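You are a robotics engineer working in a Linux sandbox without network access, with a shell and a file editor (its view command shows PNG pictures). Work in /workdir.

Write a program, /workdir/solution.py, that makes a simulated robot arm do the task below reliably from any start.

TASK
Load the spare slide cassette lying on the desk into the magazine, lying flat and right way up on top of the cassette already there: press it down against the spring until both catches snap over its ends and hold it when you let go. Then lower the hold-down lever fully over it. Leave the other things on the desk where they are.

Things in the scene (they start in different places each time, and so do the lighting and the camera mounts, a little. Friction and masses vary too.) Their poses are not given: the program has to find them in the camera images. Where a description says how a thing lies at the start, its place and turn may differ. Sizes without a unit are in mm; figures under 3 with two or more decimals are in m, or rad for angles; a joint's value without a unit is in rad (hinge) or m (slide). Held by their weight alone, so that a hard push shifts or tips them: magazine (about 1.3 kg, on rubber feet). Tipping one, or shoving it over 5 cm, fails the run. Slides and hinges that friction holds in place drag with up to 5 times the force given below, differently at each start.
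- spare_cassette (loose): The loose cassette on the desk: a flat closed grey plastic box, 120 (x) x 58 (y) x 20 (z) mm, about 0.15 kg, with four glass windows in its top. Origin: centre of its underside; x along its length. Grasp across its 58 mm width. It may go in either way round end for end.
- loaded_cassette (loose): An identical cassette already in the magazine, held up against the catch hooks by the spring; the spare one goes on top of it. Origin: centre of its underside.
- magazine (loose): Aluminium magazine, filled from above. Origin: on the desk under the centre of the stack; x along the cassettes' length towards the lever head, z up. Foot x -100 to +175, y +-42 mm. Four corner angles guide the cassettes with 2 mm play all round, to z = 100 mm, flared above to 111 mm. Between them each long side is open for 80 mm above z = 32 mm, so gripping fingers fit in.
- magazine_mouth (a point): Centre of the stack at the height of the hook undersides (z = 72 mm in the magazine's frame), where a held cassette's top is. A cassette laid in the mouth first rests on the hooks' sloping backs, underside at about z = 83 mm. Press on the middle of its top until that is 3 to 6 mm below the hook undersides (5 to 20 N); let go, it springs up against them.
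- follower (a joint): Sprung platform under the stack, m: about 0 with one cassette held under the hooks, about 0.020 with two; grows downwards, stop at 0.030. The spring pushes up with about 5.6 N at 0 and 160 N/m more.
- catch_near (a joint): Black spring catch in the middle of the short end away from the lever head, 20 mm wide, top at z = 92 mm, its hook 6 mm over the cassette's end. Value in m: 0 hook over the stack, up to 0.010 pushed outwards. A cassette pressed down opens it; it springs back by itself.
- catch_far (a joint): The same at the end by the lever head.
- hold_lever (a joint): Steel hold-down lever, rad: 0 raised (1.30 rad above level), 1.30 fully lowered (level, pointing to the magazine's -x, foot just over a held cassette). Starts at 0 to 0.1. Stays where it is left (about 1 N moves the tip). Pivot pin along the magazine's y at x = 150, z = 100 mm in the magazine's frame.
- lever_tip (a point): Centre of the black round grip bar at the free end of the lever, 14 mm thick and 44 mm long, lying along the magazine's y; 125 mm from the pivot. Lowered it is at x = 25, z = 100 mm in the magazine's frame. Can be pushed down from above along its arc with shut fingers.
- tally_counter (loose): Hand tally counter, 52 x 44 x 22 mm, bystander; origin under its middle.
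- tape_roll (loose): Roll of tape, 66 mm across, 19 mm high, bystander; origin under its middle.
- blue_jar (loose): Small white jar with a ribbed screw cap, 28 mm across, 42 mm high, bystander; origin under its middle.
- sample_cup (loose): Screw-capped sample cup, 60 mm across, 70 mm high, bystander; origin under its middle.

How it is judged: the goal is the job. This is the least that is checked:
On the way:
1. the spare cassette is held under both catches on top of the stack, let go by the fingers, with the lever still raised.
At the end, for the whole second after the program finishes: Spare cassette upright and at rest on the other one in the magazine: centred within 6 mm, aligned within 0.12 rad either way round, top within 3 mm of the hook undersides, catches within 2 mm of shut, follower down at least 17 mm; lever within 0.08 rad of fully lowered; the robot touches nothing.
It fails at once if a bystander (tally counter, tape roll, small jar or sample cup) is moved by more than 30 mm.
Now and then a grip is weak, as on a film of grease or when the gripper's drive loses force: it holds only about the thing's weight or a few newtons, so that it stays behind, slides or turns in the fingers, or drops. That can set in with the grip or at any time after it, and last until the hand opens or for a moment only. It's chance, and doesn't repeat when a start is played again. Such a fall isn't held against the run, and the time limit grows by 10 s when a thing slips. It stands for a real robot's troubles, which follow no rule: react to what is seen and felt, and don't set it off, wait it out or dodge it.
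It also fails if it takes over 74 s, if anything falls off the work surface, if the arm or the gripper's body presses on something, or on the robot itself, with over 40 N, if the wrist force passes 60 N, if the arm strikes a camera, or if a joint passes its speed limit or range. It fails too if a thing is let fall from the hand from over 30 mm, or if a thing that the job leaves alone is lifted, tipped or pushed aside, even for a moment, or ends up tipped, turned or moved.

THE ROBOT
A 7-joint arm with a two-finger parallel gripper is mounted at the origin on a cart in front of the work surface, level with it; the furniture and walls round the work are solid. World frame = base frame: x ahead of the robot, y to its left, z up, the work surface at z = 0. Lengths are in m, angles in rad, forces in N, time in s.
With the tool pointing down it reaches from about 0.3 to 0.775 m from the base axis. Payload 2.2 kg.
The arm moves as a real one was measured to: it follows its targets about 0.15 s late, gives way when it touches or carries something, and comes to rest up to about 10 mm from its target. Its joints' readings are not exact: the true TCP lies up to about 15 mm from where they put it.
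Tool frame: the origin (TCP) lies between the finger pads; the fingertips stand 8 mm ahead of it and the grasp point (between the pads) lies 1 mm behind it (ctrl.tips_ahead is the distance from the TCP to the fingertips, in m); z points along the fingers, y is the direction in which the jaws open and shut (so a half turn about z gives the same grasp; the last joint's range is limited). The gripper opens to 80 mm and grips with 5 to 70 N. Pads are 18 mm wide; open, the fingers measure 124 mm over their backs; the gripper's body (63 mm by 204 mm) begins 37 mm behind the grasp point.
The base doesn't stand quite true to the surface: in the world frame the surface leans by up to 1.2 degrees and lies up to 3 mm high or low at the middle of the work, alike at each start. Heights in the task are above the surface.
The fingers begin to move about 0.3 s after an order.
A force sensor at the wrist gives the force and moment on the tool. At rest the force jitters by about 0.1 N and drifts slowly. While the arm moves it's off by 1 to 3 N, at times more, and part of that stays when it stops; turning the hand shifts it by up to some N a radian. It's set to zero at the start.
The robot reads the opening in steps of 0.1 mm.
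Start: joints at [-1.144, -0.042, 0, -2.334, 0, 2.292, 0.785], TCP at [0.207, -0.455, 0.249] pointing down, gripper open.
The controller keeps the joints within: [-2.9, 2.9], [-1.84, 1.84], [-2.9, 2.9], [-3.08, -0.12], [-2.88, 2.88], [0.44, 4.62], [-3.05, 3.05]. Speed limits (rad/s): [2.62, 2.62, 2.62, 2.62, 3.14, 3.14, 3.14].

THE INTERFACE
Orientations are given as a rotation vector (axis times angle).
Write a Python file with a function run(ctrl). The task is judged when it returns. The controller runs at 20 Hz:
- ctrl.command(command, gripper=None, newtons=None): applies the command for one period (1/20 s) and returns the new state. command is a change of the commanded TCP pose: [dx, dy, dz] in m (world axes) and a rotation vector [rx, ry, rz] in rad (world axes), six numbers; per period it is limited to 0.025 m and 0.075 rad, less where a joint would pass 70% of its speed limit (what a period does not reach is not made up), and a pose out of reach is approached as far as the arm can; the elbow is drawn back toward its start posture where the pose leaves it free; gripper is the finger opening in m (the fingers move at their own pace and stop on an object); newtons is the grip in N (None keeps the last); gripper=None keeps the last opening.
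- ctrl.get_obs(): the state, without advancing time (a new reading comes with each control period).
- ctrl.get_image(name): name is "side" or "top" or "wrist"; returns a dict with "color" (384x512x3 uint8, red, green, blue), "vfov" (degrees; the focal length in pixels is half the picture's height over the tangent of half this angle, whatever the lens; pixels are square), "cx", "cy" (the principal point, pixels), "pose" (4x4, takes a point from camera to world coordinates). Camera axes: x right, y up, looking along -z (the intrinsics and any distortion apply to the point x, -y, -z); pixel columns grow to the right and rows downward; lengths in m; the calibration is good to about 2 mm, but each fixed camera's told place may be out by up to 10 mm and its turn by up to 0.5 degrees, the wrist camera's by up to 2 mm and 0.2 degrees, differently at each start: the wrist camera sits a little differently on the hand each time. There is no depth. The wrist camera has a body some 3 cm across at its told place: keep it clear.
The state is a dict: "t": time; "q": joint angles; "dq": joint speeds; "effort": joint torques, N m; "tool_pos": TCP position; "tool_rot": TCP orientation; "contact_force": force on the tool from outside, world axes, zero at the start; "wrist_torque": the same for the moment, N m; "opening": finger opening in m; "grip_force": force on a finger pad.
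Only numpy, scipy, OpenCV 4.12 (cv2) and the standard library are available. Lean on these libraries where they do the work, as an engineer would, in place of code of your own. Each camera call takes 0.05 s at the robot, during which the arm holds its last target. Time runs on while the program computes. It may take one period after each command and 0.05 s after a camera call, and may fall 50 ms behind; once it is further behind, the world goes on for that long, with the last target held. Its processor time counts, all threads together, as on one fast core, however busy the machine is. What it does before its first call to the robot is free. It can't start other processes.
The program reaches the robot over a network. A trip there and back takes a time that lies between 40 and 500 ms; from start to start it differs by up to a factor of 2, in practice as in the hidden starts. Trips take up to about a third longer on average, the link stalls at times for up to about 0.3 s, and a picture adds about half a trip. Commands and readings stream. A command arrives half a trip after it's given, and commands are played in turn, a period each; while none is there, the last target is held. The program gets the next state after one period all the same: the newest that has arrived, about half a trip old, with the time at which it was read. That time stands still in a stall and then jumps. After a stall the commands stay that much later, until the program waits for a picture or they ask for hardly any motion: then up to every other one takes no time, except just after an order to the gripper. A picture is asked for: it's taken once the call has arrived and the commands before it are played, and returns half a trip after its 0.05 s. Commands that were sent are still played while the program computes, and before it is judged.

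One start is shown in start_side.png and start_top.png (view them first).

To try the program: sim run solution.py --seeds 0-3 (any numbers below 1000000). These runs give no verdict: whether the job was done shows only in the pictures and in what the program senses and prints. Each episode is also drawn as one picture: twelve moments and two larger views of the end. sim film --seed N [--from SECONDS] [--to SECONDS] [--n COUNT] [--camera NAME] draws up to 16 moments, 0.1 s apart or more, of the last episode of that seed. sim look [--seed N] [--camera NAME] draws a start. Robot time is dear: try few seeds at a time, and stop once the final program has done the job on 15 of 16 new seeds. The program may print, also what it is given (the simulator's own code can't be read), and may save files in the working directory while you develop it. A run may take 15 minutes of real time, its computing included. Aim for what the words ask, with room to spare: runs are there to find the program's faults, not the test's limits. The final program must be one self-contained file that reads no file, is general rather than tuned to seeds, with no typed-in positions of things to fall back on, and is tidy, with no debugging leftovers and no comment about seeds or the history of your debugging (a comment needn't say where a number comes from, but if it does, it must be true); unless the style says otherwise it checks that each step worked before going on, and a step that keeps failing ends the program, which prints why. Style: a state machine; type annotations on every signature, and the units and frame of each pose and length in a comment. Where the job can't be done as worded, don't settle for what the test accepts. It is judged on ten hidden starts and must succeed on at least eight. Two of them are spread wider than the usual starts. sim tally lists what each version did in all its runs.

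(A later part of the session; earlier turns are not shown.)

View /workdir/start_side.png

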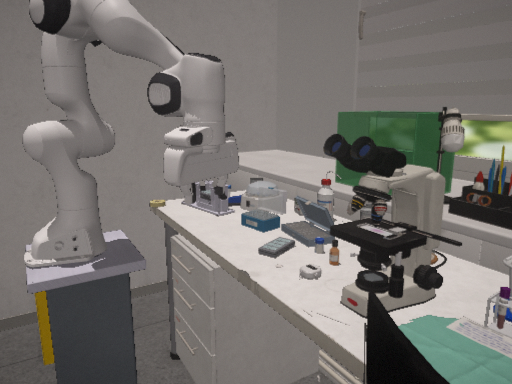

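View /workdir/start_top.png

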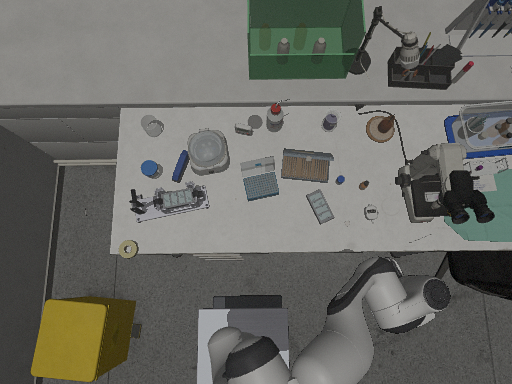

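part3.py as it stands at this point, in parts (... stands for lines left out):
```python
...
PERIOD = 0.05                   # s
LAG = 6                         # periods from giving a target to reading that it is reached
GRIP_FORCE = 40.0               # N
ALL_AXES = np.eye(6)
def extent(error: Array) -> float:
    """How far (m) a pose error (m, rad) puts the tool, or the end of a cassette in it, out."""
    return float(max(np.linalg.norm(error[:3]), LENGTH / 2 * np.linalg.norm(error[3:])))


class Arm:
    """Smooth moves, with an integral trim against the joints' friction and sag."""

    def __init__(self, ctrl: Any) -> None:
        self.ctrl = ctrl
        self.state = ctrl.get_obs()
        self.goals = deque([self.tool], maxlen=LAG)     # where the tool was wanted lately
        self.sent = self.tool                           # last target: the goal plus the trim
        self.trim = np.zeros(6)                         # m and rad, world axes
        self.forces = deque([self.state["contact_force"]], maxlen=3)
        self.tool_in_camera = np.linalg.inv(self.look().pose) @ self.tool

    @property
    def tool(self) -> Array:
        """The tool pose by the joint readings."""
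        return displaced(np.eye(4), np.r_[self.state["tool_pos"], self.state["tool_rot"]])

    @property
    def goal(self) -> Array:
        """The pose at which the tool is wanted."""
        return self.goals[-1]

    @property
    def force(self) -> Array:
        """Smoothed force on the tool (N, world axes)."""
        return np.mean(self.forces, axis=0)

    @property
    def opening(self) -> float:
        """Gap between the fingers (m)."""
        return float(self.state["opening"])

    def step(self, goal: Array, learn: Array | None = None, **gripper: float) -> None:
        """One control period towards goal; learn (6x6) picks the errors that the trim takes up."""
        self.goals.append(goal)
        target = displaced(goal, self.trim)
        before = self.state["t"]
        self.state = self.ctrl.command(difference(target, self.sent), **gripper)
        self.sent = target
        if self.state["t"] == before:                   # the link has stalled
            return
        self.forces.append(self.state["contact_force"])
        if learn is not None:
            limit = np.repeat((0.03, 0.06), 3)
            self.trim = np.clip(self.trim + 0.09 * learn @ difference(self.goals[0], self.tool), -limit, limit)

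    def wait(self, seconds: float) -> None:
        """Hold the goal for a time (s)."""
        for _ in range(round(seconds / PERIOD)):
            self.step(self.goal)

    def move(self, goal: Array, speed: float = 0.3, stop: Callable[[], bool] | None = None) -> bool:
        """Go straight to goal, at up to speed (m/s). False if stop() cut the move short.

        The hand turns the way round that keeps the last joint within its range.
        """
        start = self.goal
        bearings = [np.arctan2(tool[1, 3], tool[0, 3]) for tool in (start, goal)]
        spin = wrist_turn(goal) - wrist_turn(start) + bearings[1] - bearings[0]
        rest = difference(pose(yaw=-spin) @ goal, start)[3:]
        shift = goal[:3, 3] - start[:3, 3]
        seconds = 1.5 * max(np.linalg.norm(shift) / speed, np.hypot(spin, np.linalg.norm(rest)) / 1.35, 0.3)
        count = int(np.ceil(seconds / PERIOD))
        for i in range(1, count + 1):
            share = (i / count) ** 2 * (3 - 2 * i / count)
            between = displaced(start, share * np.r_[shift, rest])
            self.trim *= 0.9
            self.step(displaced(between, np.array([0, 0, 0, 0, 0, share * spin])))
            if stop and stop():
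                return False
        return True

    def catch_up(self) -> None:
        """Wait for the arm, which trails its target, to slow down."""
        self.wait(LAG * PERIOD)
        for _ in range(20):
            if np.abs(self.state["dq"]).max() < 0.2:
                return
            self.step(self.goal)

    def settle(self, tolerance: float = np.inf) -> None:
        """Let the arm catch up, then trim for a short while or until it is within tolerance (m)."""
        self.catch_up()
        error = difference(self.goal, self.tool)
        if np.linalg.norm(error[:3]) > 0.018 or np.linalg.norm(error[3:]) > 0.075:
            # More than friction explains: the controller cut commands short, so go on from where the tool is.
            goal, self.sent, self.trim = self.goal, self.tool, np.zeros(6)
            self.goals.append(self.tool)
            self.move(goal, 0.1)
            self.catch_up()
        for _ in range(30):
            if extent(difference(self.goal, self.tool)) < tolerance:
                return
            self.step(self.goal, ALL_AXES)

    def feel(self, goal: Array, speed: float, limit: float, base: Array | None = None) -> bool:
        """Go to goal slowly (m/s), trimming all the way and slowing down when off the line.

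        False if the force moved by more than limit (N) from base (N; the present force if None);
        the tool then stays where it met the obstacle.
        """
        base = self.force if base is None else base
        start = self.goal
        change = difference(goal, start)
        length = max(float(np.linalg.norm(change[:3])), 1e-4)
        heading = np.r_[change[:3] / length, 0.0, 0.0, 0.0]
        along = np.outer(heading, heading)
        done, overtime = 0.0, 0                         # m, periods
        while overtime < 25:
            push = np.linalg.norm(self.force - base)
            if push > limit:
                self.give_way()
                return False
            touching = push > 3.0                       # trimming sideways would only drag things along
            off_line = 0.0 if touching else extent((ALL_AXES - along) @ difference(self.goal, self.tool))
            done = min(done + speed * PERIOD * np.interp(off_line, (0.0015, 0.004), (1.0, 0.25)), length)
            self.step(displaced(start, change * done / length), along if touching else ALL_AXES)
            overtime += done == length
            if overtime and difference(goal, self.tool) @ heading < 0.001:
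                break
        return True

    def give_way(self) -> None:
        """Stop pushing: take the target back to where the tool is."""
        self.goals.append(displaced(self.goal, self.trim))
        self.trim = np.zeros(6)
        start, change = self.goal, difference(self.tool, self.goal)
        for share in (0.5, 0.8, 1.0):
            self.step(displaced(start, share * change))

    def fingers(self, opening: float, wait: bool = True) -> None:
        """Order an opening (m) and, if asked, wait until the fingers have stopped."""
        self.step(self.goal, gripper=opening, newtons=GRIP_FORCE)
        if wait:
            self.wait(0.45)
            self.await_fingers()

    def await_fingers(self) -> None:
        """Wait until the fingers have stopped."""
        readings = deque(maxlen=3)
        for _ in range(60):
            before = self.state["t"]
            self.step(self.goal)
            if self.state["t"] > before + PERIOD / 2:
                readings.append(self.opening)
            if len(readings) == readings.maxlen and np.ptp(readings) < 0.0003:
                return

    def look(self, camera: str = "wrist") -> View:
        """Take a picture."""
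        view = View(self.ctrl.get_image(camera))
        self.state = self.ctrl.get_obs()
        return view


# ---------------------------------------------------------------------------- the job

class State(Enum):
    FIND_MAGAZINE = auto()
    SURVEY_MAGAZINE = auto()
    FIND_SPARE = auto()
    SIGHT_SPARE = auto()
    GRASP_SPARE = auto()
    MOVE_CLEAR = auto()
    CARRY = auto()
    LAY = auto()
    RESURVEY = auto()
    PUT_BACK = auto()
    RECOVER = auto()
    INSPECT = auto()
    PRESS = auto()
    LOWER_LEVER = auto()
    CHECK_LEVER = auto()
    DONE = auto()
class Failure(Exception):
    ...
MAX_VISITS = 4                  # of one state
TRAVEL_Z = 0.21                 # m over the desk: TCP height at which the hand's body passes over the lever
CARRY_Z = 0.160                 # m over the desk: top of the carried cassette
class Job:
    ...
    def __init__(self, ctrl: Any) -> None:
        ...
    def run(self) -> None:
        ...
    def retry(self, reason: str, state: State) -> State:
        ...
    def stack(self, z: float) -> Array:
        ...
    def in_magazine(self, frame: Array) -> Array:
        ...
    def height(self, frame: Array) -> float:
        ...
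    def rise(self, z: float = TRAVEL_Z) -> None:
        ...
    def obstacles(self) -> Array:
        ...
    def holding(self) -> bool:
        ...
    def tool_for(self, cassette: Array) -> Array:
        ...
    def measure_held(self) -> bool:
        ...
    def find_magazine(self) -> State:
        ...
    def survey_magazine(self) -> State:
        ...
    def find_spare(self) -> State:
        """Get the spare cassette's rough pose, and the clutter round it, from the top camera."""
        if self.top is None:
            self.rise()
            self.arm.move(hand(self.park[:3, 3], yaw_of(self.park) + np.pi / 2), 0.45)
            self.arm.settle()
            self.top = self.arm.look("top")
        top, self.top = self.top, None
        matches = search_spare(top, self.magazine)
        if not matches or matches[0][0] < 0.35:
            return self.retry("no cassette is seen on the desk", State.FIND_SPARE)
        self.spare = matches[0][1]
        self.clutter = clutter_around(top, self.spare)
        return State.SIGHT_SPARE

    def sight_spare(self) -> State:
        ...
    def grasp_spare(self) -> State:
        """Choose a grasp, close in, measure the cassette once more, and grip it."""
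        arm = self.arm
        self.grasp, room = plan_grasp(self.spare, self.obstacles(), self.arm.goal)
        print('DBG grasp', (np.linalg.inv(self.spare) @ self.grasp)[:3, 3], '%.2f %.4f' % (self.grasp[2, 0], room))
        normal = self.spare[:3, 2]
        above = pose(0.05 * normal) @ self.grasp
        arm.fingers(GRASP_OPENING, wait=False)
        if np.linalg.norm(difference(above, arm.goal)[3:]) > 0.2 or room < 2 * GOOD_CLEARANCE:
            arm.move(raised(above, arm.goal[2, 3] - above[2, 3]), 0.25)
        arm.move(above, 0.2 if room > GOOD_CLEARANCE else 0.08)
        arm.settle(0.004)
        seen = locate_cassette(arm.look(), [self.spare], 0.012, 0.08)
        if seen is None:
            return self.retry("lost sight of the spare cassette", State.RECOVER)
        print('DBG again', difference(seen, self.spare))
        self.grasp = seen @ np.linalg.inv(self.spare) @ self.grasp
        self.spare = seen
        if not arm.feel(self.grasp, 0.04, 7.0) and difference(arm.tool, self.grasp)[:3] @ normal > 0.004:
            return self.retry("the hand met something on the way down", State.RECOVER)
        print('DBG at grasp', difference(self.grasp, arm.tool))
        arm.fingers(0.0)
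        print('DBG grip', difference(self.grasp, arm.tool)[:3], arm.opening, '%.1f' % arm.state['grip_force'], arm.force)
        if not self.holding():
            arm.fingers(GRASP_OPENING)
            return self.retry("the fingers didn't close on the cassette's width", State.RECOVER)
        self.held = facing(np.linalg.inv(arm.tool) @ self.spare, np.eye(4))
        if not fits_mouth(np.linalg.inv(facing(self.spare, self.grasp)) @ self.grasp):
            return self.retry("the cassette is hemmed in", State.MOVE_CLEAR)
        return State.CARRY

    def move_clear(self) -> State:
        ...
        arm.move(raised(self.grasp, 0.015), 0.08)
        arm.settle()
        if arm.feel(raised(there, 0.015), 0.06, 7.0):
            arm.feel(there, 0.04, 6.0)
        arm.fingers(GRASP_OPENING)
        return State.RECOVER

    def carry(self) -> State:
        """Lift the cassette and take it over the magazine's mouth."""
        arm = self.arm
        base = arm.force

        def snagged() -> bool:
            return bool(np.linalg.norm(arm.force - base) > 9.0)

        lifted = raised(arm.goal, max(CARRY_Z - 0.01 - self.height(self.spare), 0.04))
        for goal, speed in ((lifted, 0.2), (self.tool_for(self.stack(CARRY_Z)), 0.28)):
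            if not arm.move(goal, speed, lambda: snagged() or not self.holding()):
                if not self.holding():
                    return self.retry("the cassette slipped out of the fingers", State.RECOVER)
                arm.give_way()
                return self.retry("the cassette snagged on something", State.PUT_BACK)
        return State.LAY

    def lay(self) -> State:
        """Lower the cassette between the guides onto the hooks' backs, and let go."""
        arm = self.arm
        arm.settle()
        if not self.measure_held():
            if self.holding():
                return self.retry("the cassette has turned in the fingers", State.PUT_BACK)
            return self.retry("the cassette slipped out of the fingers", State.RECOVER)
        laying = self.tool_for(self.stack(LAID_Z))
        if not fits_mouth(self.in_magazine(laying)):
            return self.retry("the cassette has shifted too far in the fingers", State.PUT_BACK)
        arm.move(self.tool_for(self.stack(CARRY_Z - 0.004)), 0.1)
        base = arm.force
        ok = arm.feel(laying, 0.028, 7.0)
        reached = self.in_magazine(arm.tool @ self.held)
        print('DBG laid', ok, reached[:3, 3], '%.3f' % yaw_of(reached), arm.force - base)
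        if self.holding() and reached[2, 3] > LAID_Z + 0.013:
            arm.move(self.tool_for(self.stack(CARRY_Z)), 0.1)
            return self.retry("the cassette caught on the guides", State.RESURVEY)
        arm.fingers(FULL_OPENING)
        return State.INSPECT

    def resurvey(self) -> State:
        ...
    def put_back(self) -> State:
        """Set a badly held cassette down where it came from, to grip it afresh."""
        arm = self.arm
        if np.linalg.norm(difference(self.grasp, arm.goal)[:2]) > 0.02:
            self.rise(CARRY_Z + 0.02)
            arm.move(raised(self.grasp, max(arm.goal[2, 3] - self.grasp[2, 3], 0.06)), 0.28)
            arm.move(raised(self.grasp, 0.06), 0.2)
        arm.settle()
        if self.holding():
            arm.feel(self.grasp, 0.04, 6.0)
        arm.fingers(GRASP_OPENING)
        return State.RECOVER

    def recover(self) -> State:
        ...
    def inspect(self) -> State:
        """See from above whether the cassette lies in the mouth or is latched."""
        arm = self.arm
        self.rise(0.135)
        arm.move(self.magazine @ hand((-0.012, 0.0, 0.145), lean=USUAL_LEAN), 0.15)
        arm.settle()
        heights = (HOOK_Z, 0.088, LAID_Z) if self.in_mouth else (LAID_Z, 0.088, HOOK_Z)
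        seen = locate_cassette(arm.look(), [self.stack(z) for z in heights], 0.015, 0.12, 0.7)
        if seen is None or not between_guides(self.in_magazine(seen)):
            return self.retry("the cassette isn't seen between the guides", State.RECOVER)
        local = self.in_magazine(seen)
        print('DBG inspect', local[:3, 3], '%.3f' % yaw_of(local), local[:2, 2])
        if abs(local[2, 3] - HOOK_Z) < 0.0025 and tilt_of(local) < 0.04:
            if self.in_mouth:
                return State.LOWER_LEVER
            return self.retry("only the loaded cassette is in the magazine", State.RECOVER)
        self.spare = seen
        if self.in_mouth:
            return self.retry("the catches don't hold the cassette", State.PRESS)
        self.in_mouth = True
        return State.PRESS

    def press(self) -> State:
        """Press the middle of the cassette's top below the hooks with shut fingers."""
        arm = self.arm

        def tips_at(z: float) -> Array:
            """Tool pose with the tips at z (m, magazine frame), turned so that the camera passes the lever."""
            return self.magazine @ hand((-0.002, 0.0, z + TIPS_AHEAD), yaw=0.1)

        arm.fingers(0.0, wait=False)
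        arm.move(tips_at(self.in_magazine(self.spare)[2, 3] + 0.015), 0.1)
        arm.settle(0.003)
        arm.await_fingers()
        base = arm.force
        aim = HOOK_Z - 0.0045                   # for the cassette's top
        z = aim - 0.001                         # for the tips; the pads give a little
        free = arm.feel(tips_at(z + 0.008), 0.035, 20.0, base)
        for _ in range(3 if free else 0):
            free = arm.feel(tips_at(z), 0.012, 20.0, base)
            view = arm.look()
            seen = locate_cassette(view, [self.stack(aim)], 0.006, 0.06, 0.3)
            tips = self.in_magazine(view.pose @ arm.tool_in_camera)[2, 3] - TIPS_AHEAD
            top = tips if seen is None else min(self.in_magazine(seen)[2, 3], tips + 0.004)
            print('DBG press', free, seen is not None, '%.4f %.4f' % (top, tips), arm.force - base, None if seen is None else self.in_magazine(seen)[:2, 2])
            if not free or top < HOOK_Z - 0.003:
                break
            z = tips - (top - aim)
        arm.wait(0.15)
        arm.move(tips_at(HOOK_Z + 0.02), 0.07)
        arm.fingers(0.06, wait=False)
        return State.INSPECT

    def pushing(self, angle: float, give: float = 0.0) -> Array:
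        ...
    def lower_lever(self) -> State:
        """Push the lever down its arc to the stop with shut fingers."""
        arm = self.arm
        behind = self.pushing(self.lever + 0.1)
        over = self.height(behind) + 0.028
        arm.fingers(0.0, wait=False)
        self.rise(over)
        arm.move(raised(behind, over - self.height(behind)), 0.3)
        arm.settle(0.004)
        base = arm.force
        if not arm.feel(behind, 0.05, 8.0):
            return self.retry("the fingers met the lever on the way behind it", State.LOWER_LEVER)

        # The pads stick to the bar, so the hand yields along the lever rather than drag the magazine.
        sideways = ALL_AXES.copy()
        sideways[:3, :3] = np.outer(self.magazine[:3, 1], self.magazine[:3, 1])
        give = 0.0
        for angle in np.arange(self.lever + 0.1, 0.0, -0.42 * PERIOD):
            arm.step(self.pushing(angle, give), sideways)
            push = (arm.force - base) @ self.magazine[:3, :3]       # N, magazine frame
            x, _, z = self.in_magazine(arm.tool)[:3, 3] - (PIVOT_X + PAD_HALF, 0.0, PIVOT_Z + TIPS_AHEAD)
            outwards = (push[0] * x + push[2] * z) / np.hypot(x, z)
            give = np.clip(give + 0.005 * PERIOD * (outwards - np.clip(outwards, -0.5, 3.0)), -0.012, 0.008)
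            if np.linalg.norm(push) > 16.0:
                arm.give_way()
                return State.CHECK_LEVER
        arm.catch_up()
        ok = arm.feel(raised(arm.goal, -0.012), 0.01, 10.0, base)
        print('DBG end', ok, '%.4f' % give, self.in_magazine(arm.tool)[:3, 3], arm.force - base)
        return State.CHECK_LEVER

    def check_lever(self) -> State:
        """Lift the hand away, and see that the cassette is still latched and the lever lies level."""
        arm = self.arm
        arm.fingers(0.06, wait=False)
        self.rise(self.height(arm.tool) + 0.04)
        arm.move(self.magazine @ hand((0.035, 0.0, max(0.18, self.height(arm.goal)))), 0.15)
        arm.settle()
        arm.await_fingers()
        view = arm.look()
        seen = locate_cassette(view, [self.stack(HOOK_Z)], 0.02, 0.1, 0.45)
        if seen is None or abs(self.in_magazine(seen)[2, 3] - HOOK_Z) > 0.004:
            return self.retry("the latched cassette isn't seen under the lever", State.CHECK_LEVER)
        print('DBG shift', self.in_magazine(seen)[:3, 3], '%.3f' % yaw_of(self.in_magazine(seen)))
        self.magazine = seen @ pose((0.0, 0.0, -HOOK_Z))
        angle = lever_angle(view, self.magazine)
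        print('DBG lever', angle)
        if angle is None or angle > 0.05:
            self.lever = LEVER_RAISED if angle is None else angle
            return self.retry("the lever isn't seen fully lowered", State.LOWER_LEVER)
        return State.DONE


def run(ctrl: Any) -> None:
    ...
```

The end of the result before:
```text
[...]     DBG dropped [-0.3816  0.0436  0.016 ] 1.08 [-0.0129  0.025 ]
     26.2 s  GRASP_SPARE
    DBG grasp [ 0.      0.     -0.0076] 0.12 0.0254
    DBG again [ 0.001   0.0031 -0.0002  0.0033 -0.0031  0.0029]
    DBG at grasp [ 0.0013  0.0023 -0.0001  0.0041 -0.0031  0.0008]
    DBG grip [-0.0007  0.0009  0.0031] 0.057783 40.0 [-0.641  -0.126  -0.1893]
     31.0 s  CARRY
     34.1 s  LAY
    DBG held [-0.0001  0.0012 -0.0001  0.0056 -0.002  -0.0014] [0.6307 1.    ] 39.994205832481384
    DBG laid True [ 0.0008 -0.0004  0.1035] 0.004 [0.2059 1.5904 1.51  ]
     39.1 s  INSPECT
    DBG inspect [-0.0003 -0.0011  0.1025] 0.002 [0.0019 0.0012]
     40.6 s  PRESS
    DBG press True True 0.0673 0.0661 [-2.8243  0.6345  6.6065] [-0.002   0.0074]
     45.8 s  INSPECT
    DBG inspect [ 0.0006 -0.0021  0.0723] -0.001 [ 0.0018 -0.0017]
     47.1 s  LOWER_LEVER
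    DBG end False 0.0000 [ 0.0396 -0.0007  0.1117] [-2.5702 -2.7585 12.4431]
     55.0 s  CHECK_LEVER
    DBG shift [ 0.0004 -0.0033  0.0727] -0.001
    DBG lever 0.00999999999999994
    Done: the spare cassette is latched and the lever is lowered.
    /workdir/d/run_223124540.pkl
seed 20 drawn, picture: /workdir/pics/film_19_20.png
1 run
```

```bash
cd /workdir; python3 - <<'E'
import re
s=open('part3.py').read()
s=s.replace('''            done = min(done + speed * PERIOD * np.interp(off_line, (0.0015, 0.004), (1.0, 0.25)), length)
''','''            pace = min(speed * np.interp(off_line, (0.0015, 0.004), (1.0, 0.25)), 0.008 + (length - done) / 0.4)
            done = min(done + pace * PERIOD, length)
''').replace("slowing down when off the line.","slowing when off the line and near the end.")
s=s.replace('''        z = aim - 0.001                         # for the tips; the pads give a little
        free = arm.feel(tips_at(z + 0.008), 0.035, 20.0, base)
        for _ in range(3 if free else 0):
            free = arm.feel(tips_at(z), 0.012, 20.0, base)
''','''        z = aim - 0.0005                        # for the tips; the pads give a little
        for _ in range(3):
            free = arm.feel(tips_at(z), 0.03, 20.0, base)
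''')
s=s.replace('''        arm.wait(0.15)
        arm.move(tips_at(HOOK_Z + 0.02)''','''        print(f"         pressed to {1000 * (HOOK_Z - top):.1f} mm below the hooks")
        arm.move(tips_at(HOOK_Z + 0.02)''')
s=s.replace("self.arm.move(hand(self.park[:3, 3], yaw_of(self.park) + np.pi / 2), 0.45)","self.arm.move(self.park, 0.45)")
s=s.replace("    CARRY = auto()\n","    LIFT = auto()\n    CARRY = auto()\n")
s=s.replace('''State.MOVE_CLEAR)
        return State.CARRY''','''State.MOVE_CLEAR)
        return State.LIFT''')
a=s.index("    def carry(");b=s.index("    def lay(")
s=s[:a]+'''    def transport(self, goal: Array, speed: float) -> State | None:
        """Move the held cassette with the tool to goal (m/s); names a state if that goes wrong."""
        arm = self.arm
        base = arm.force
        if arm.move(goal, speed, lambda: not self.holding() or np.linalg.norm(arm.force - base) > 9.0):
            return None
        if self.holding():
            arm.give_way()
        return self.lost_hold("the cassette snagged on something")

    def lost_hold(self, reason: str) -> State:
        """Name the state that deals with a cassette that is badly held for a reason, or has dropped."""
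        if self.holding():
            return self.retry(reason, State.PUT_BACK)
        return self.retry("the cassette slipped out of the fingers", State.RECOVER)

    def lift(self) -> State:
        """Lift the cassette a little, and see and feel that it has come along."""
        gripped = self.held
        trouble = self.transport(raised(self.arm.goal, 0.03), 0.1)
        if trouble:
            return trouble
        self.arm.catch_up()
        if not self.measure_held():
            return self.lost_hold("the cassette isn't seen in the hand")
        moved = difference(self.held, gripped)
        if moved[2] > 0.004 or np.linalg.norm(moved[3:]) > 0.12 or self.arm.state["grip_force"] < 5.0:
            return self.lost_hold("the grip is too weak")
        return State.CARRY

    def carry(self) -> State:
        """Raise the cassette above the guides and take it over the magazine's mouth."""
        missing = max(CARRY_Z - 0.01 - self.height(self.arm.goal @ self.held), 0.01)
        return (self.transport(raised(self.arm.goal, missing), 0.2)
                or self.transport(self.tool_for(self.stack(CARRY_Z)), 0.28)
                or State.LAY)

'''+s[b:]
s=s.replace('''            if self.holding():
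                return self.retry("the cassette has turned in the fingers", State.PUT_BACK)
            return self.retry("the cassette slipped out of the fingers", State.RECOVER)
''','''            return self.lost_hold("the cassette isn't seen in the hand")
''').replace('self.retry("the cassette has shifted too far in the fingers", State.PUT_BACK)','self.lost_hold("the cassette has shifted too far in the fingers")')
s=s.replace("angle > 0.05:","angle > 0.06:")
s=s.replace('''            if self.in_mouth:
                return State.LOWER_LEVER
''','''            if self.in_mouth:
                print(f"         latched at {np.round(1000 * local[:3, 3], 1)} mm in the magazine")
                return State.LOWER_LEVER
''')
s=s.replace('''        return State.DONE
''','''        print(f"         lever {angle:.2f} rad above level")
        return State.DONE
''')
s=s.replace('''        base = arm.force
        ok = arm.feel(laying, 0.028, 7.0)''','''        arm.feel(laying, 0.028, 7.0)''').replace("ok = arm.feel","arm.feel")
s=s.replace(", '%.3f' % yaw_of(reached), arm.force - base)",")").replace("'DBG laid', ok,","'DBG laid',").replace("'DBG end', ok,","'DBG end',")
open('part3.py','w').write(s)
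full=open('part1.py').read()+open('part2.py').read()+s
open('dev.py','w').write(full+open('wrap.py').read())
open('solution.py','w').write(''.join(l for l in full.splitlines(True) if 'DBG' not in l))
E
cat solution.py; awk 'length>120' solution.py
```

```text
"""Load the spare slide cassette into the magazine and lower the hold-down lever.

Units: m, rad, N, s, unless a comment says px. A pose is a 4x4 matrix that takes points from
the thing's frame to the world (robot base) frame, unless a comment names another frame.
  cassette frame: origin in the middle of its TOP face, x along its length, z up.
  magazine frame: origin on the desk under the stack, x towards the lever head, z up.
  tool frame:     origin at the TCP, z along the fingers, y along the jaws, x to the camera's side.

The top camera gives rough places. All fine work is measured with the wrist camera close to
where it is used, so that the errors of the joint readings largely cancel.
"""
from __future__ import annotations

import itertools
from collections import Counter, deque
from enum import Enum, auto
from typing import Any, Callable, NamedTuple, Sequence

import cv2
import numpy as np
from scipy import ndimage
from scipy.optimize import least_squares
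from scipy.spatial.transform import Rotation

Array = np.ndarray

# Cassette (m, cassette frame). The windows were measured in wrist pictures.
LENGTH, WIDTH, THICKNESS = 0.120, 0.058, 0.020
WINDOW_X, WINDOW_Y, WINDOW_PITCH = 0.020, 0.044, 0.026

# Magazine (m, magazine frame).
HOOK_Z = 0.072                  # top of a latched cassette
LAID_Z = 0.103                  # top of a cassette that rests on the hooks' backs
FLARE_Z = 0.111                 # top of the corner guides
PIVOT_X, PIVOT_Z = 0.150, 0.100
LEVER_LENGTH = 0.125            # pivot to the centre of the grip bar
LEVER_RAISED = 1.30             # rad above level

# Hand (m, tool frame).
TIPS_AHEAD = 0.008
PAD_HALF = 0.009                # half the pads' width, along x
FULL_OPENING = 0.080
CAMERA = (0.066, -0.023, -0.085)    # the wrist camera's body
REACH = (0.28, 0.80)            # m from the base axis, world frame


# ---------------------------------------------------------------------------- geometry

def pose(xyz: Sequence[float] = (0.0, 0.0, 0.0), yaw: float = 0.0, pitch: float = 0.0) -> Array:
    """Pose at xyz (m), turned by yaw about z and then by pitch about its own y (rad)."""
    matrix = np.eye(4)
    matrix[:3, :3] = Rotation.from_euler("ZY", [yaw, pitch]).as_matrix()
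    matrix[:3, 3] = xyz
    return matrix


def hand(xyz: Sequence[float], yaw: float = 0.0, lean: float = 0.0) -> Array:
    """Tool pose pointing down at xyz (m); lean (rad) tips the wrist away from the camera's side."""
    return pose(xyz, yaw, -lean) @ np.diag([1.0, -1.0, -1.0, 1.0])


def apply(frame: Array, points: Array) -> Array:
    """Points (..., 3; m) given in a frame, expressed in that frame's parent."""
    return points @ frame[:3, :3].T + frame[:3, 3]


def difference(goal: Array, start: Array) -> Array:
    """Shift (m) and rotation vector (rad), in world axes, that take start to goal."""
    turn = Rotation.from_matrix(goal[:3, :3] @ start[:3, :3].T)
    return np.r_[goal[:3, 3] - start[:3, 3], turn.as_rotvec()]


def displaced(start: Array, change: Array) -> Array:
    """The pose after a shift (m) and a turn about its own origin (rad), in world axes."""
    result = start.copy()
    result[:3, :3] = Rotation.from_rotvec(change[3:]).as_matrix() @ start[:3, :3]
    result[:3, 3] += change[:3]
    return result


def raised(start: Array, height: float) -> Array:
    """The pose moved up the world's z by height (m)."""
    return pose((0.0, 0.0, height)) @ start


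def yaw_of(frame: Array) -> float:
    """Heading (rad) of a frame's x axis in its parent."""
    return float(np.arctan2(frame[1, 0], frame[0, 0]))


def tilt_of(frame: Array) -> float:
    """Angle (rad) between a frame's z axis and its parent's."""
    return float(np.arccos(np.clip(frame[2, 2], -1.0, 1.0)))


def facing(cassette: Array, reference: Array) -> Array:
    """The cassette's pose, end for end if that brings its x nearer to the reference's x."""
    return cassette if cassette[:3, 0] @ reference[:3, 0] >= 0 else cassette @ pose(yaw=np.pi)


def grid(xs: Sequence[float], ys: Sequence[float], z: float) -> Array:
    """Points (len(ys), len(xs), 3; m) on a level plane."""
    x, y = np.meshgrid(xs, ys)
    return np.stack([x, y, np.full_like(x, z)], axis=-1)


def rectangle(centre_x: float, size_x: float, size_y: float) -> Array:
    """Rows of (point in m, outward normal) round a rectangle on the cassette's top."""
    rows = []
    for sign in (-1.0, 1.0):
        for y in np.linspace(-0.42, 0.42, round(size_y / 0.003)) * size_y:
            rows.append((centre_x + sign * size_x / 2, y, 0.0, sign, 0.0, 0.0))
        for x in np.linspace(-0.42, 0.42, round(size_x / 0.003)) * size_x:
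            rows.append((centre_x + x, sign * size_y / 2, 0.0, 0.0, sign, 0.0))
    return np.array(rows)


WINDOW_EDGES = np.vstack([rectangle((i - 1.5) * WINDOW_PITCH, WINDOW_X, WINDOW_Y) for i in range(4)])
OUTER_EDGES = rectangle(0.0, LENGTH, WIDTH)


# ---------------------------------------------------------------------------- vision

class View:
    """One picture with its pinhole model."""

    def __init__(self, shot: dict[str, Any]) -> None:
        self.rgb = shot["color"].astype(np.float32)
        self.pose = np.asarray(shot["pose"], float)             # camera to world
        self.focal = len(self.rgb) / 2 / np.tan(np.radians(shot["vfov"]) / 2)   # px
        self.centre = np.array([shot["cx"], shot["cy"]])        # px
        self.log = np.log(self.rgb + 10.0)                      # contrast, alike in light and shade

    def project(self, points: Array) -> Array:
        """Pixels (column, row) of world points (m)."""
        local = (points - self.pose[:3, 3]) @ self.pose[:3, :3]
        depth = np.maximum(-local[..., 2:], 1e-3)
        return self.centre + self.focal * local[..., :2] * (1.0, -1.0) / depth

    def contains(self, pixels: Array, margin: float = 0.0) -> Array:
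        """Which pixels lie at least margin (px) inside the picture."""
        last = np.array(self.rgb.shape[1::-1]) - 1
        return np.all((pixels >= margin) & (pixels <= last - margin), axis=-1)

    def on_plane(self, pixels: Array, z: float) -> Array:
        """World points (m) where the pixels' rays meet the level plane at height z (m)."""
        slopes = (pixels - self.centre) / self.focal * (1.0, -1.0)
        rays = np.c_[slopes, -np.ones(len(slopes))] @ self.pose[:3, :3].T
        return self.pose[:3, 3] + rays * (z - self.pose[2, 3]) / rays[:, 2:]


def sample(image: Array, pixels: Array) -> Array:
    """Image values at a two-dimensional array of pixels (px)."""
    return cv2.remap(image, pixels.astype(np.float32), None, cv2.INTER_LINEAR,
                     borderMode=cv2.BORDER_REPLICATE)


def search_cassette(view: View, plane: Array, half_size: tuple[float, float], cell: float,
                    yaws: Array, count: int) -> list[tuple[float, Array]]:
    """Best (score, pose) matches of the cassette's edges on the xy plane of a frame.

    half_size and cell (m) and yaws (rad) are in that frame.
    """
    reach = int(np.ceil(0.07 / cell))                           # template radius, cells
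    xs, ys = (np.arange(-n, n + 1) * cell for n in (int(h / cell) + reach for h in half_size))
    pixels = view.project(apply(plane, grid(xs, ys, 0.0)))
    flat = sample(view.log, pixels)
    gx, gy = (cv2.Sobel(flat, -1, *order, scale=1 / 8) for order in ((1, 0), (0, 1)))
    # Edge direction as a doubled angle, so that it doesn't matter which side is the brighter.
    weight = view.contains(pixels, 1) / ((gx * gx + gy * gy).mean(axis=2) + 0.015 ** 2)
    fields = [(part.mean(axis=2) * weight).astype(np.float32) for part in (gx * gx - gy * gy, 2 * gx * gy)]
    edges = np.vstack([WINDOW_EDGES, OUTER_EDGES, OUTER_EDGES])
    scores = []
    for yaw in yaws:
        columns, rows = np.rint(apply(pose(yaw=yaw), edges[:, :3])[:, :2] / cell).astype(int).T + reach
        doubled = 2 * (np.arctan2(edges[:, 4], edges[:, 3]) + yaw)
        total = 0.0
        for field, values in zip(fields, (np.cos(doubled), np.sin(doubled))):
            template = np.zeros((2 * reach + 1,) * 2, np.float32)
            np.add.at(template, (rows, columns), values / len(edges))
            total = total + cv2.matchTemplate(field, template, cv2.TM_CCORR)
        scores.append(total)
    best, which = np.max(scores, axis=0), np.argmax(scores, axis=0)
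    peaks = np.argwhere(best == ndimage.maximum_filter(best, 2 * int(0.015 / cell) + 1))
    peaks = peaks[np.argsort(-best[tuple(peaks.T)])[:count]]
    return [(float(best[r, c]), plane @ pose((xs[c + reach], ys[r + reach], 0.0), yaws[which[r, c]]))
            for r, c in peaks]


def find_edges(view: View, cassette: Array, edges: Array, radius: float) -> tuple[Array, Array, Array, Array]:
    """Look for an image edge within radius (px) across each model edge point.

    Returns the pixels found, the edges' normals in the picture, how far (px) each lies from
    the model, and which are clear edges.
    """
    pixels = view.project(apply(cassette, edges[:, :3]))
    along = view.project(apply(cassette, edges[:, :3] + 0.001 * np.cross((0, 0, 1), edges[:, 3:]))) - pixels
    along /= np.linalg.norm(along, axis=1, keepdims=True)
    normals = along[:, ::-1] * (1.0, -1.0)
    steps = np.arange(-radius - 1.0, radius + 1.01, 0.25)
    lines = pixels[:, None] + steps[:, None] * normals[:, None]
    profiles = sum(sample(view.log, lines + side * along[:, None]) for side in (-1, 0, 1)) / 3
    slope = np.linalg.norm(ndimage.gaussian_filter1d(profiles, 3.0, axis=1, order=1), axis=2) * 4
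    peaks = slope * (slope == ndimage.maximum_filter1d(slope, 5, axis=1)) * (np.abs(steps) <= radius)
    index = np.argmax(np.sqrt(peaks) * np.exp(-0.5 * (steps / radius) ** 2), axis=1)
    each = np.arange(len(edges))
    clear = (peaks[each, index] > 0.02) & view.contains(pixels, radius + 2)
    return lines[each, index], normals, steps[index], clear


class Fit(NamedTuple):
    pose: Array         # cassette
    support: float      # share of all window edge points that lie on an image edge
    seen: float         # the same share among the points that are in the picture


def fit_cassette(view: View, guess: Array) -> Fit:
    """Refine a cassette's pose in all six degrees of freedom on the edges of its windows."""
    current = guess
    for radius in (7.0, 5.0, 3.0, 2.0):                         # px
        found, normals, _, clear = find_edges(view, current, WINDOW_EDGES, radius)
        if clear.sum() < 25:
            return Fit(current, 0.0, 0.0)

        def residuals(change: Array) -> Array:
            pixels = view.project(apply(displaced(current, change), WINDOW_EDGES[clear, :3]))
            misfit = np.sum((pixels - found[clear]) * normals[clear], axis=1)
            return np.r_[misfit, change[:3] / 0.01, change[3:] / 0.05]

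        step = least_squares(residuals, np.zeros(6), loss="cauchy", f_scale=radius / 4,
                             x_scale=[0.001] * 3 + [0.02] * 3, max_nfev=10)
        current = displaced(current, step.x)
    found, _, offsets, clear = find_edges(view, current, WINDOW_EDGES, 2.0)
    hits = np.sum(clear & (np.abs(offsets) <= 0.75))
    return Fit(current, hits / len(found), hits / max(view.contains(found, 4).sum(), 1))


def locate_cassette(view: View, guesses: Sequence[Array], shift: float, turn: float,
                    least_support: float = 0.55) -> Array | None:
    """Pose of a cassette within shift (m) and turn (rad) of one of the guesses, if one is seen."""
    yaws = np.linspace(-turn, turn, 2 * int(turn / 0.06) + 3)
    best = Fit(guesses[0], 0.0, 0.0)
    for guess in guesses:
        for _, match in search_cassette(view, guess, (shift, shift), 0.0015, yaws, 2):
            best = max(best, fit_cassette(view, match), key=lambda fit: fit.support)
        if best.seen > 0.85 and best.support >= least_support:
            break
    return best.pose if best.support >= least_support else None


def blackness(view: View, size: int) -> Array:
    """How much darker (0 to 1) each pixel is than its surroundings, size px across."""
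    value = view.rgb.max(axis=2)
    around = cv2.morphologyEx(value, cv2.MORPH_CLOSE, np.ones((size, size), np.uint8))
    return 1.0 - value / np.maximum(around, np.median(value))


def bar_centre(angle: float) -> Array:
    """Centre of the grip bar (m, magazine frame) with the lever at angle (rad) above level."""
    return np.array([PIVOT_X - LEVER_LENGTH * np.cos(angle), 0.0, PIVOT_Z + LEVER_LENGTH * np.sin(angle)])


def within_reach(points: Array) -> Array:
    """Which world points (m) lie ahead of the robot and in its reach."""
    radius = np.linalg.norm(points[..., :2], axis=-1)
    return (radius > REACH[0]) & (radius < REACH[1]) & (points[..., 0] > 0.2)


def search_desk(view: View, z: float, count: int) -> list[tuple[float, Array]]:
    """(Score, rough pose) of what looks like a cassette with its top at height z (m) in the top view."""
    matches = search_cassette(view, pose((sum(REACH) / 2, 0.0, z)), (0.28, 0.65), 0.0025,
                              np.arange(-np.pi / 2, np.pi / 2, 0.07), count)
    return [(score, match) for score, match in matches if within_reach(match[:3, 3])]


def search_magazine(view: View) -> list[tuple[float, Array]]:
    """(Score, rough pose) of what looks like the magazine in the top view, best first.

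    It is a cassette with a black catch at each end, and the lever's black bar and cheeks beyond one.
    """
    dark = cv2.GaussianBlur(blackness(view, 15), (0, 0), 1.0)
    catch_x, catch_z = 0.069, 0.085                             # m, magazine frame
    black = [grid([x - 0.005, x + 0.005], [-0.005, 0.005], catch_z) for x in (-catch_x, catch_x)]
    black.append(bar_centre(LEVER_RAISED - 0.05) + grid([0.0], [-0.012, 0.0, 0.012], 0.0))
    black.append(grid([PIVOT_X - 0.008, PIVOT_X, PIVOT_X + 0.008], [-0.016, 0.016], PIVOT_Z - 0.02))
    light = [grid([-0.039, -0.013, 0.013, 0.039], [-0.012, 0.012], HOOK_Z),
             grid([-0.11, 0.0, 0.11], [-0.075, 0.075], 0.0)]
    results = []
    for (edges, stack), end in itertools.product(search_desk(view, HOOK_Z, 150), (0.0, np.pi)):
        magazine = stack @ pose((0.0, 0.0, -HOOK_Z), end)
        levels = [sample(dark, view.project(apply(magazine, part))).mean() for part in black + light]
        layout = min(levels[:2]) + np.mean(levels[2:4]) - max(levels[4:])
        results.append((edges + float(layout), magazine))
    return sorted(results, key=lambda result: -result[0])


def search_spare(view: View, magazine: Array) -> list[tuple[float, Array]]:
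    """(Score, rough pose) of what looks like a cassette on the desk in the top view, best first."""
    return [(score, match) for score, match in search_desk(view, THICKNESS, 30)
            if np.linalg.norm(match[:2, 3] - magazine[:2, 3]) > 0.06]


def search_dropped(view: View, magazine: Array, near: Array) -> Array | None:
    """Pose of a cassette that has fallen near a point (m, world), on the desk or on something else."""
< truncated lines 305-725 >
...p camera."""
        self.top = self.arm.look("top")
        matches = search_magazine(self.top)
        if not matches or matches[0][0] < 0.8:
            return self.retry("no magazine in the top view", State.FIND_MAGAZINE)
        self.magazine = matches[0][1]
        return State.SURVEY_MAGAZINE

    def survey_magazine(self) -> State:
        """Measure the magazine by the cassette in it, from afar and then from where the hand will work."""
        for x, z, speed, shift in ((-0.035, TRAVEL_Z + 0.015, 0.45, 0.04), (-0.012, 0.125, 0.2, 0.012)):
            self.arm.move(self.magazine @ hand((x, 0.0, z), lean=USUAL_LEAN), speed)
            self.arm.settle()
            loaded = locate_cassette(self.arm.look(), [self.stack(HOOK_Z)], shift, 0.2)
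            if loaded is None or tilt_of(loaded) > 0.12:
                self.rise()
                self.arm.move(self.park)
                return self.retry("the wrist camera doesn't see the loaded cassette", State.FIND_MAGAZINE)
            self.magazine = loaded @ pose((0.0, 0.0, -HOOK_Z))
        return State.FIND_SPARE

    def find_spare(self) -> State:
        """Get the spare cassette's rough pose, and the clutter round it, from the top camera."""
        if self.top is None:
            self.rise()
            self.arm.move(self.park, 0.45)
            self.arm.settle()
            self.top = self.arm.look("top")
        top, self.top = self.top, None
        matches = search_spare(top, self.magazine)
        if not matches or matches[0][0] < 0.35:
            return self.retry("no cassette is seen on the desk", State.FIND_SPARE)
        self.spare = matches[0][1]
        self.clutter = clutter_around(top, self.spare)
        return State.SIGHT_SPARE

    def sight_spare(self) -> State:
        """Measure the spare cassette with the wrist camera."""
        grasp, _ = plan_grasp(self.spare, self.obstacles(), self.arm.goal)
        self.arm.fingers(GRASP_OPENING, wait=False)
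        self.rise(0.18)
        self.arm.move(hand(self.spare[:3, 3] + (0.0, 0.0, 0.15), yaw_of(grasp), USUAL_LEAN), 0.4)
        self.arm.settle()
        seen = locate_cassette(self.arm.look(), [self.spare], 0.04, 0.2)
        if seen is None:
            return self.retry("the wrist camera doesn't see the spare cassette face up", State.FIND_SPARE)
        self.clutter = self.clutter + seen[:3, 3] - self.spare[:3, 3]
        self.spare = seen
        return State.GRASP_SPARE

    def grasp_spare(self) -> State:
        """Choose a grasp, close in, measure the cassette once more, and grip it."""
        arm = self.arm
        self.grasp, room = plan_grasp(self.spare, self.obstacles(), self.arm.goal)
        normal = self.spare[:3, 2]
        above = pose(0.05 * normal) @ self.grasp
        arm.fingers(GRASP_OPENING, wait=False)
        if np.linalg.norm(difference(above, arm.goal)[3:]) > 0.2 or room < 2 * GOOD_CLEARANCE:
            arm.move(raised(above, arm.goal[2, 3] - above[2, 3]), 0.25)
        arm.move(above, 0.2 if room > GOOD_CLEARANCE else 0.08)
        arm.settle(0.004)
        seen = locate_cassette(arm.look(), [self.spare], 0.012, 0.08)
        if seen is None:
            return self.retry("lost sight of the spare cassette", State.RECOVER)
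        self.grasp = seen @ np.linalg.inv(self.spare) @ self.grasp
        self.spare = seen
        if not arm.feel(self.grasp, 0.04, 7.0) and difference(arm.tool, self.grasp)[:3] @ normal > 0.004:
            return self.retry("the hand met something on the way down", State.RECOVER)
        arm.fingers(0.0)
        if not self.holding():
            arm.fingers(GRASP_OPENING)
            return self.retry("the fingers didn't close on the cassette's width", State.RECOVER)
        self.held = facing(np.linalg.inv(arm.tool) @ self.spare, np.eye(4))
        if not fits_mouth(np.linalg.inv(facing(self.spare, self.grasp)) @ self.grasp):
            return self.retry("the cassette is hemmed in", State.MOVE_CLEAR)
        return State.LIFT

    def move_clear(self) -> State:
        """Move a cassette that could only be gripped near its end to a free spot close by."""
        arm = self.arm
        there = pose(plan_shift(self.spare, self.obstacles())) @ self.grasp
        arm.move(raised(self.grasp, 0.015), 0.08)
        arm.settle()
        if arm.feel(raised(there, 0.015), 0.06, 7.0):
            arm.feel(there, 0.04, 6.0)
        arm.fingers(GRASP_OPENING)
        return State.RECOVER

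    def transport(self, goal: Array, speed: float) -> State | None:
        """Move the held cassette with the tool to goal (m/s); names a state if that goes wrong."""
        arm = self.arm
        base = arm.force
        if arm.move(goal, speed, lambda: not self.holding() or np.linalg.norm(arm.force - base) > 9.0):
            return None
        if self.holding():
            arm.give_way()
        return self.lost_hold("the cassette snagged on something")

    def lost_hold(self, reason: str) -> State:
        """Name the state that deals with a cassette that is badly held for a reason, or has dropped."""
        if self.holding():
            return self.retry(reason, State.PUT_BACK)
        return self.retry("the cassette slipped out of the fingers", State.RECOVER)

    def lift(self) -> State:
        """Lift the cassette a little, and see and feel that it has come along."""
        gripped = self.held
        trouble = self.transport(raised(self.arm.goal, 0.03), 0.1)
        if trouble:
            return trouble
        self.arm.catch_up()
        if not self.measure_held():
            return self.lost_hold("the cassette isn't seen in the hand")
        moved = difference(self.held, gripped)
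        if moved[2] > 0.004 or np.linalg.norm(moved[3:]) > 0.12 or self.arm.state["grip_force"] < 5.0:
            return self.lost_hold("the grip is too weak")
        return State.CARRY

    def carry(self) -> State:
        """Raise the cassette above the guides and take it over the magazine's mouth."""
        missing = max(CARRY_Z - 0.01 - self.height(self.arm.goal @ self.held), 0.01)
        return (self.transport(raised(self.arm.goal, missing), 0.2)
                or self.transport(self.tool_for(self.stack(CARRY_Z)), 0.28)
                or State.LAY)

    def lay(self) -> State:
        """Lower the cassette between the guides onto the hooks' backs, and let go."""
        arm = self.arm
        arm.settle()
        if not self.measure_held():
            return self.lost_hold("the cassette isn't seen in the hand")
        laying = self.tool_for(self.stack(LAID_Z))
        if not fits_mouth(self.in_magazine(laying)):
            return self.lost_hold("the cassette has shifted too far in the fingers")
        arm.move(self.tool_for(self.stack(CARRY_Z - 0.004)), 0.1)
        arm.feel(laying, 0.028, 7.0)
        reached = self.in_magazine(arm.tool @ self.held)
        if self.holding() and reached[2, 3] > LAID_Z + 0.013:
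            arm.move(self.tool_for(self.stack(CARRY_Z)), 0.1)
            return self.retry("the cassette caught on the guides", State.RESURVEY)
        arm.fingers(FULL_OPENING)
        return State.INSPECT

    def resurvey(self) -> State:
        """Measure the magazine again, looking past the side of the held cassette."""
        arm = self.arm
        arm.move(self.tool_for(self.stack(CARRY_Z) @ pose((-0.01, -0.065, 0.0))), 0.15)
        arm.settle()
        loaded = locate_cassette(arm.look(), [self.stack(HOOK_Z)], 0.015, 0.12)
        if loaded is not None:
            self.magazine = loaded @ pose((0.0, 0.0, -HOOK_Z))
        arm.move(self.tool_for(self.stack(CARRY_Z)), 0.15)
        return State.LAY

    def put_back(self) -> State:
        """Set a badly held cassette down where it came from, to grip it afresh."""
        arm = self.arm
        if np.linalg.norm(difference(self.grasp, arm.goal)[:2]) > 0.02:
            self.rise(CARRY_Z + 0.02)
            arm.move(raised(self.grasp, max(arm.goal[2, 3] - self.grasp[2, 3], 0.06)), 0.28)
            arm.move(raised(self.grasp, 0.06), 0.2)
        arm.settle()
        if self.holding():
            arm.feel(self.grasp, 0.04, 6.0)
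        arm.fingers(GRASP_OPENING)
        return State.RECOVER

    def recover(self) -> State:
        """Look from above for a cassette that has left the fingers, and see what it needs."""
        arm = self.arm
        near = arm.tool[:3, 3]
        z = max(self.height(arm.tool) + 0.07, TRAVEL_Z)
        arm.fingers(GRASP_OPENING, wait=False)
        self.rise(z - 0.02)
        arm.move(hand((near[0], near[1], self.magazine[2, 3] + z), yaw_of(arm.goal), USUAL_LEAN), 0.2)
        arm.settle()
        seen = search_dropped(arm.look(), self.magazine, near)
        if seen is None:
            return self.retry("the cassette isn't seen near the hand", State.FIND_SPARE)
        self.spare = seen
        return State.INSPECT if between_guides(self.in_magazine(seen)) else State.GRASP_SPARE

    def inspect(self) -> State:
        """See from above whether the cassette lies in the mouth or is latched."""
        arm = self.arm
        self.rise(0.135)
        arm.move(self.magazine @ hand((-0.012, 0.0, 0.145), lean=USUAL_LEAN), 0.15)
        arm.settle()
        heights = (HOOK_Z, 0.088, LAID_Z) if self.in_mouth else (LAID_Z, 0.088, HOOK_Z)
        seen = locate_cassette(arm.look(), [self.stack(z) for z in heights], 0.015, 0.12, 0.7)
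        if seen is None or not between_guides(self.in_magazine(seen)):
            return self.retry("the cassette isn't seen between the guides", State.RECOVER)
        local = self.in_magazine(seen)
        if abs(local[2, 3] - HOOK_Z) < 0.0025 and tilt_of(local) < 0.04:
            if self.in_mouth:
                print(f"         latched at {np.round(1000 * local[:3, 3], 1)} mm in the magazine")
                return State.LOWER_LEVER
            return self.retry("only the loaded cassette is in the magazine", State.RECOVER)
        self.spare = seen
        if self.in_mouth:
            return self.retry("the catches don't hold the cassette", State.PRESS)
        self.in_mouth = True
        return State.PRESS

    def press(self) -> State:
        """Press the middle of the cassette's top below the hooks with shut fingers."""
        arm = self.arm

        def tips_at(z: float) -> Array:
            """Tool pose with the tips at z (m, magazine frame), turned so that the camera passes the lever."""
            return self.magazine @ hand((-0.002, 0.0, z + TIPS_AHEAD), yaw=0.1)

        arm.fingers(0.0, wait=False)
        arm.move(tips_at(self.in_magazine(self.spare)[2, 3] + 0.015), 0.1)
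        arm.settle(0.003)
        arm.await_fingers()
        base = arm.force
        aim = HOOK_Z - 0.0045                   # for the cassette's top
        z = aim - 0.0005                        # for the tips; the pads give a little
        for _ in range(3):
            free = arm.feel(tips_at(z), 0.03, 20.0, base)
            view = arm.look()
            seen = locate_cassette(view, [self.stack(aim)], 0.006, 0.06, 0.3)
            tips = self.in_magazine(view.pose @ arm.tool_in_camera)[2, 3] - TIPS_AHEAD
            top = tips if seen is None else min(self.in_magazine(seen)[2, 3], tips + 0.004)
            if not free or top < HOOK_Z - 0.003:
                break
            z = tips - (top - aim)
        print(f"         pressed to {1000 * (HOOK_Z - top):.1f} mm below the hooks")
        arm.move(tips_at(HOOK_Z + 0.02), 0.07)
        arm.fingers(0.06, wait=False)
        return State.INSPECT

    def pushing(self, angle: float, give: float = 0.0) -> Array:
        """Tool pose with the fingertips' edge on the back of the grip bar.

        angle (rad) is the lever's above level; give (m) shifts the fingers outwards along the lever.
        """
        back = np.array([np.sin(angle), 0.0, np.cos(angle)])
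        outward = np.array([-np.cos(angle), 0.0, np.sin(angle)])
        edge = bar_centre(angle) + 0.007 * back + (give - 0.005) * outward
        return self.magazine @ hand(edge + (PAD_HALF, 0.0, TIPS_AHEAD))

    def lower_lever(self) -> State:
        """Push the lever down its arc to the stop with shut fingers."""
        arm = self.arm
        behind = self.pushing(self.lever + 0.1)
        over = self.height(behind) + 0.028
        arm.fingers(0.0, wait=False)
        self.rise(over)
        arm.move(raised(behind, over - self.height(behind)), 0.3)
        arm.settle(0.004)
        base = arm.force
        if not arm.feel(behind, 0.05, 8.0):
            return self.retry("the fingers met the lever on the way behind it", State.LOWER_LEVER)

        # The pads stick to the bar, so the hand yields along the lever rather than drag the magazine.
        sideways = ALL_AXES.copy()
        sideways[:3, :3] = np.outer(self.magazine[:3, 1], self.magazine[:3, 1])
        give = 0.0
        for angle in np.arange(self.lever + 0.1, 0.0, -0.42 * PERIOD):
            arm.step(self.pushing(angle, give), sideways)
            push = (arm.force - base) @ self.magazine[:3, :3]       # N, magazine frame
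            x, _, z = self.in_magazine(arm.tool)[:3, 3] - (PIVOT_X + PAD_HALF, 0.0, PIVOT_Z + TIPS_AHEAD)
            outwards = (push[0] * x + push[2] * z) / np.hypot(x, z)
            give = np.clip(give + 0.005 * PERIOD * (outwards - np.clip(outwards, -0.5, 3.0)), -0.012, 0.008)
            if np.linalg.norm(push) > 16.0:
                arm.give_way()
                return State.CHECK_LEVER
        arm.catch_up()
        arm.feel(raised(arm.goal, -0.012), 0.01, 10.0, base)
        return State.CHECK_LEVER

    def check_lever(self) -> State:
        """Lift the hand away, and see that the cassette is still latched and the lever lies level."""
        arm = self.arm
        arm.fingers(0.06, wait=False)
        self.rise(self.height(arm.tool) + 0.04)
        arm.move(self.magazine @ hand((0.035, 0.0, max(0.18, self.height(arm.goal)))), 0.15)
        arm.settle()
        arm.await_fingers()
        view = arm.look()
        seen = locate_cassette(view, [self.stack(HOOK_Z)], 0.02, 0.1, 0.45)
        if seen is None or abs(self.in_magazine(seen)[2, 3] - HOOK_Z) > 0.004:
            return self.retry("the latched cassette isn't seen under the lever", State.CHECK_LEVER)
        self.magazine = seen @ pose((0.0, 0.0, -HOOK_Z))
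        angle = lever_angle(view, self.magazine)
        if angle is None or angle > 0.06:
            self.lever = LEVER_RAISED if angle is None else angle
            return self.retry("the lever isn't seen fully lowered", State.LOWER_LEVER)
        print(f"         lever {angle:.2f} rad above level")
        return State.DONE


def run(ctrl: Any) -> None:
    """Do the job, and print why if it can't be finished."""
    try:
        Job(ctrl).run()
        print("Done: the spare cassette is latched and the lever is lowered.")
    except Failure as failure:
        print(f"Stopped: {failure}")
    return (points.reshape(-1, 1, 3) + np.linspace(0, height, int(height / 0.012) + 2)[:, None] * (0, 0, 1)).reshape(-1, 3)
```

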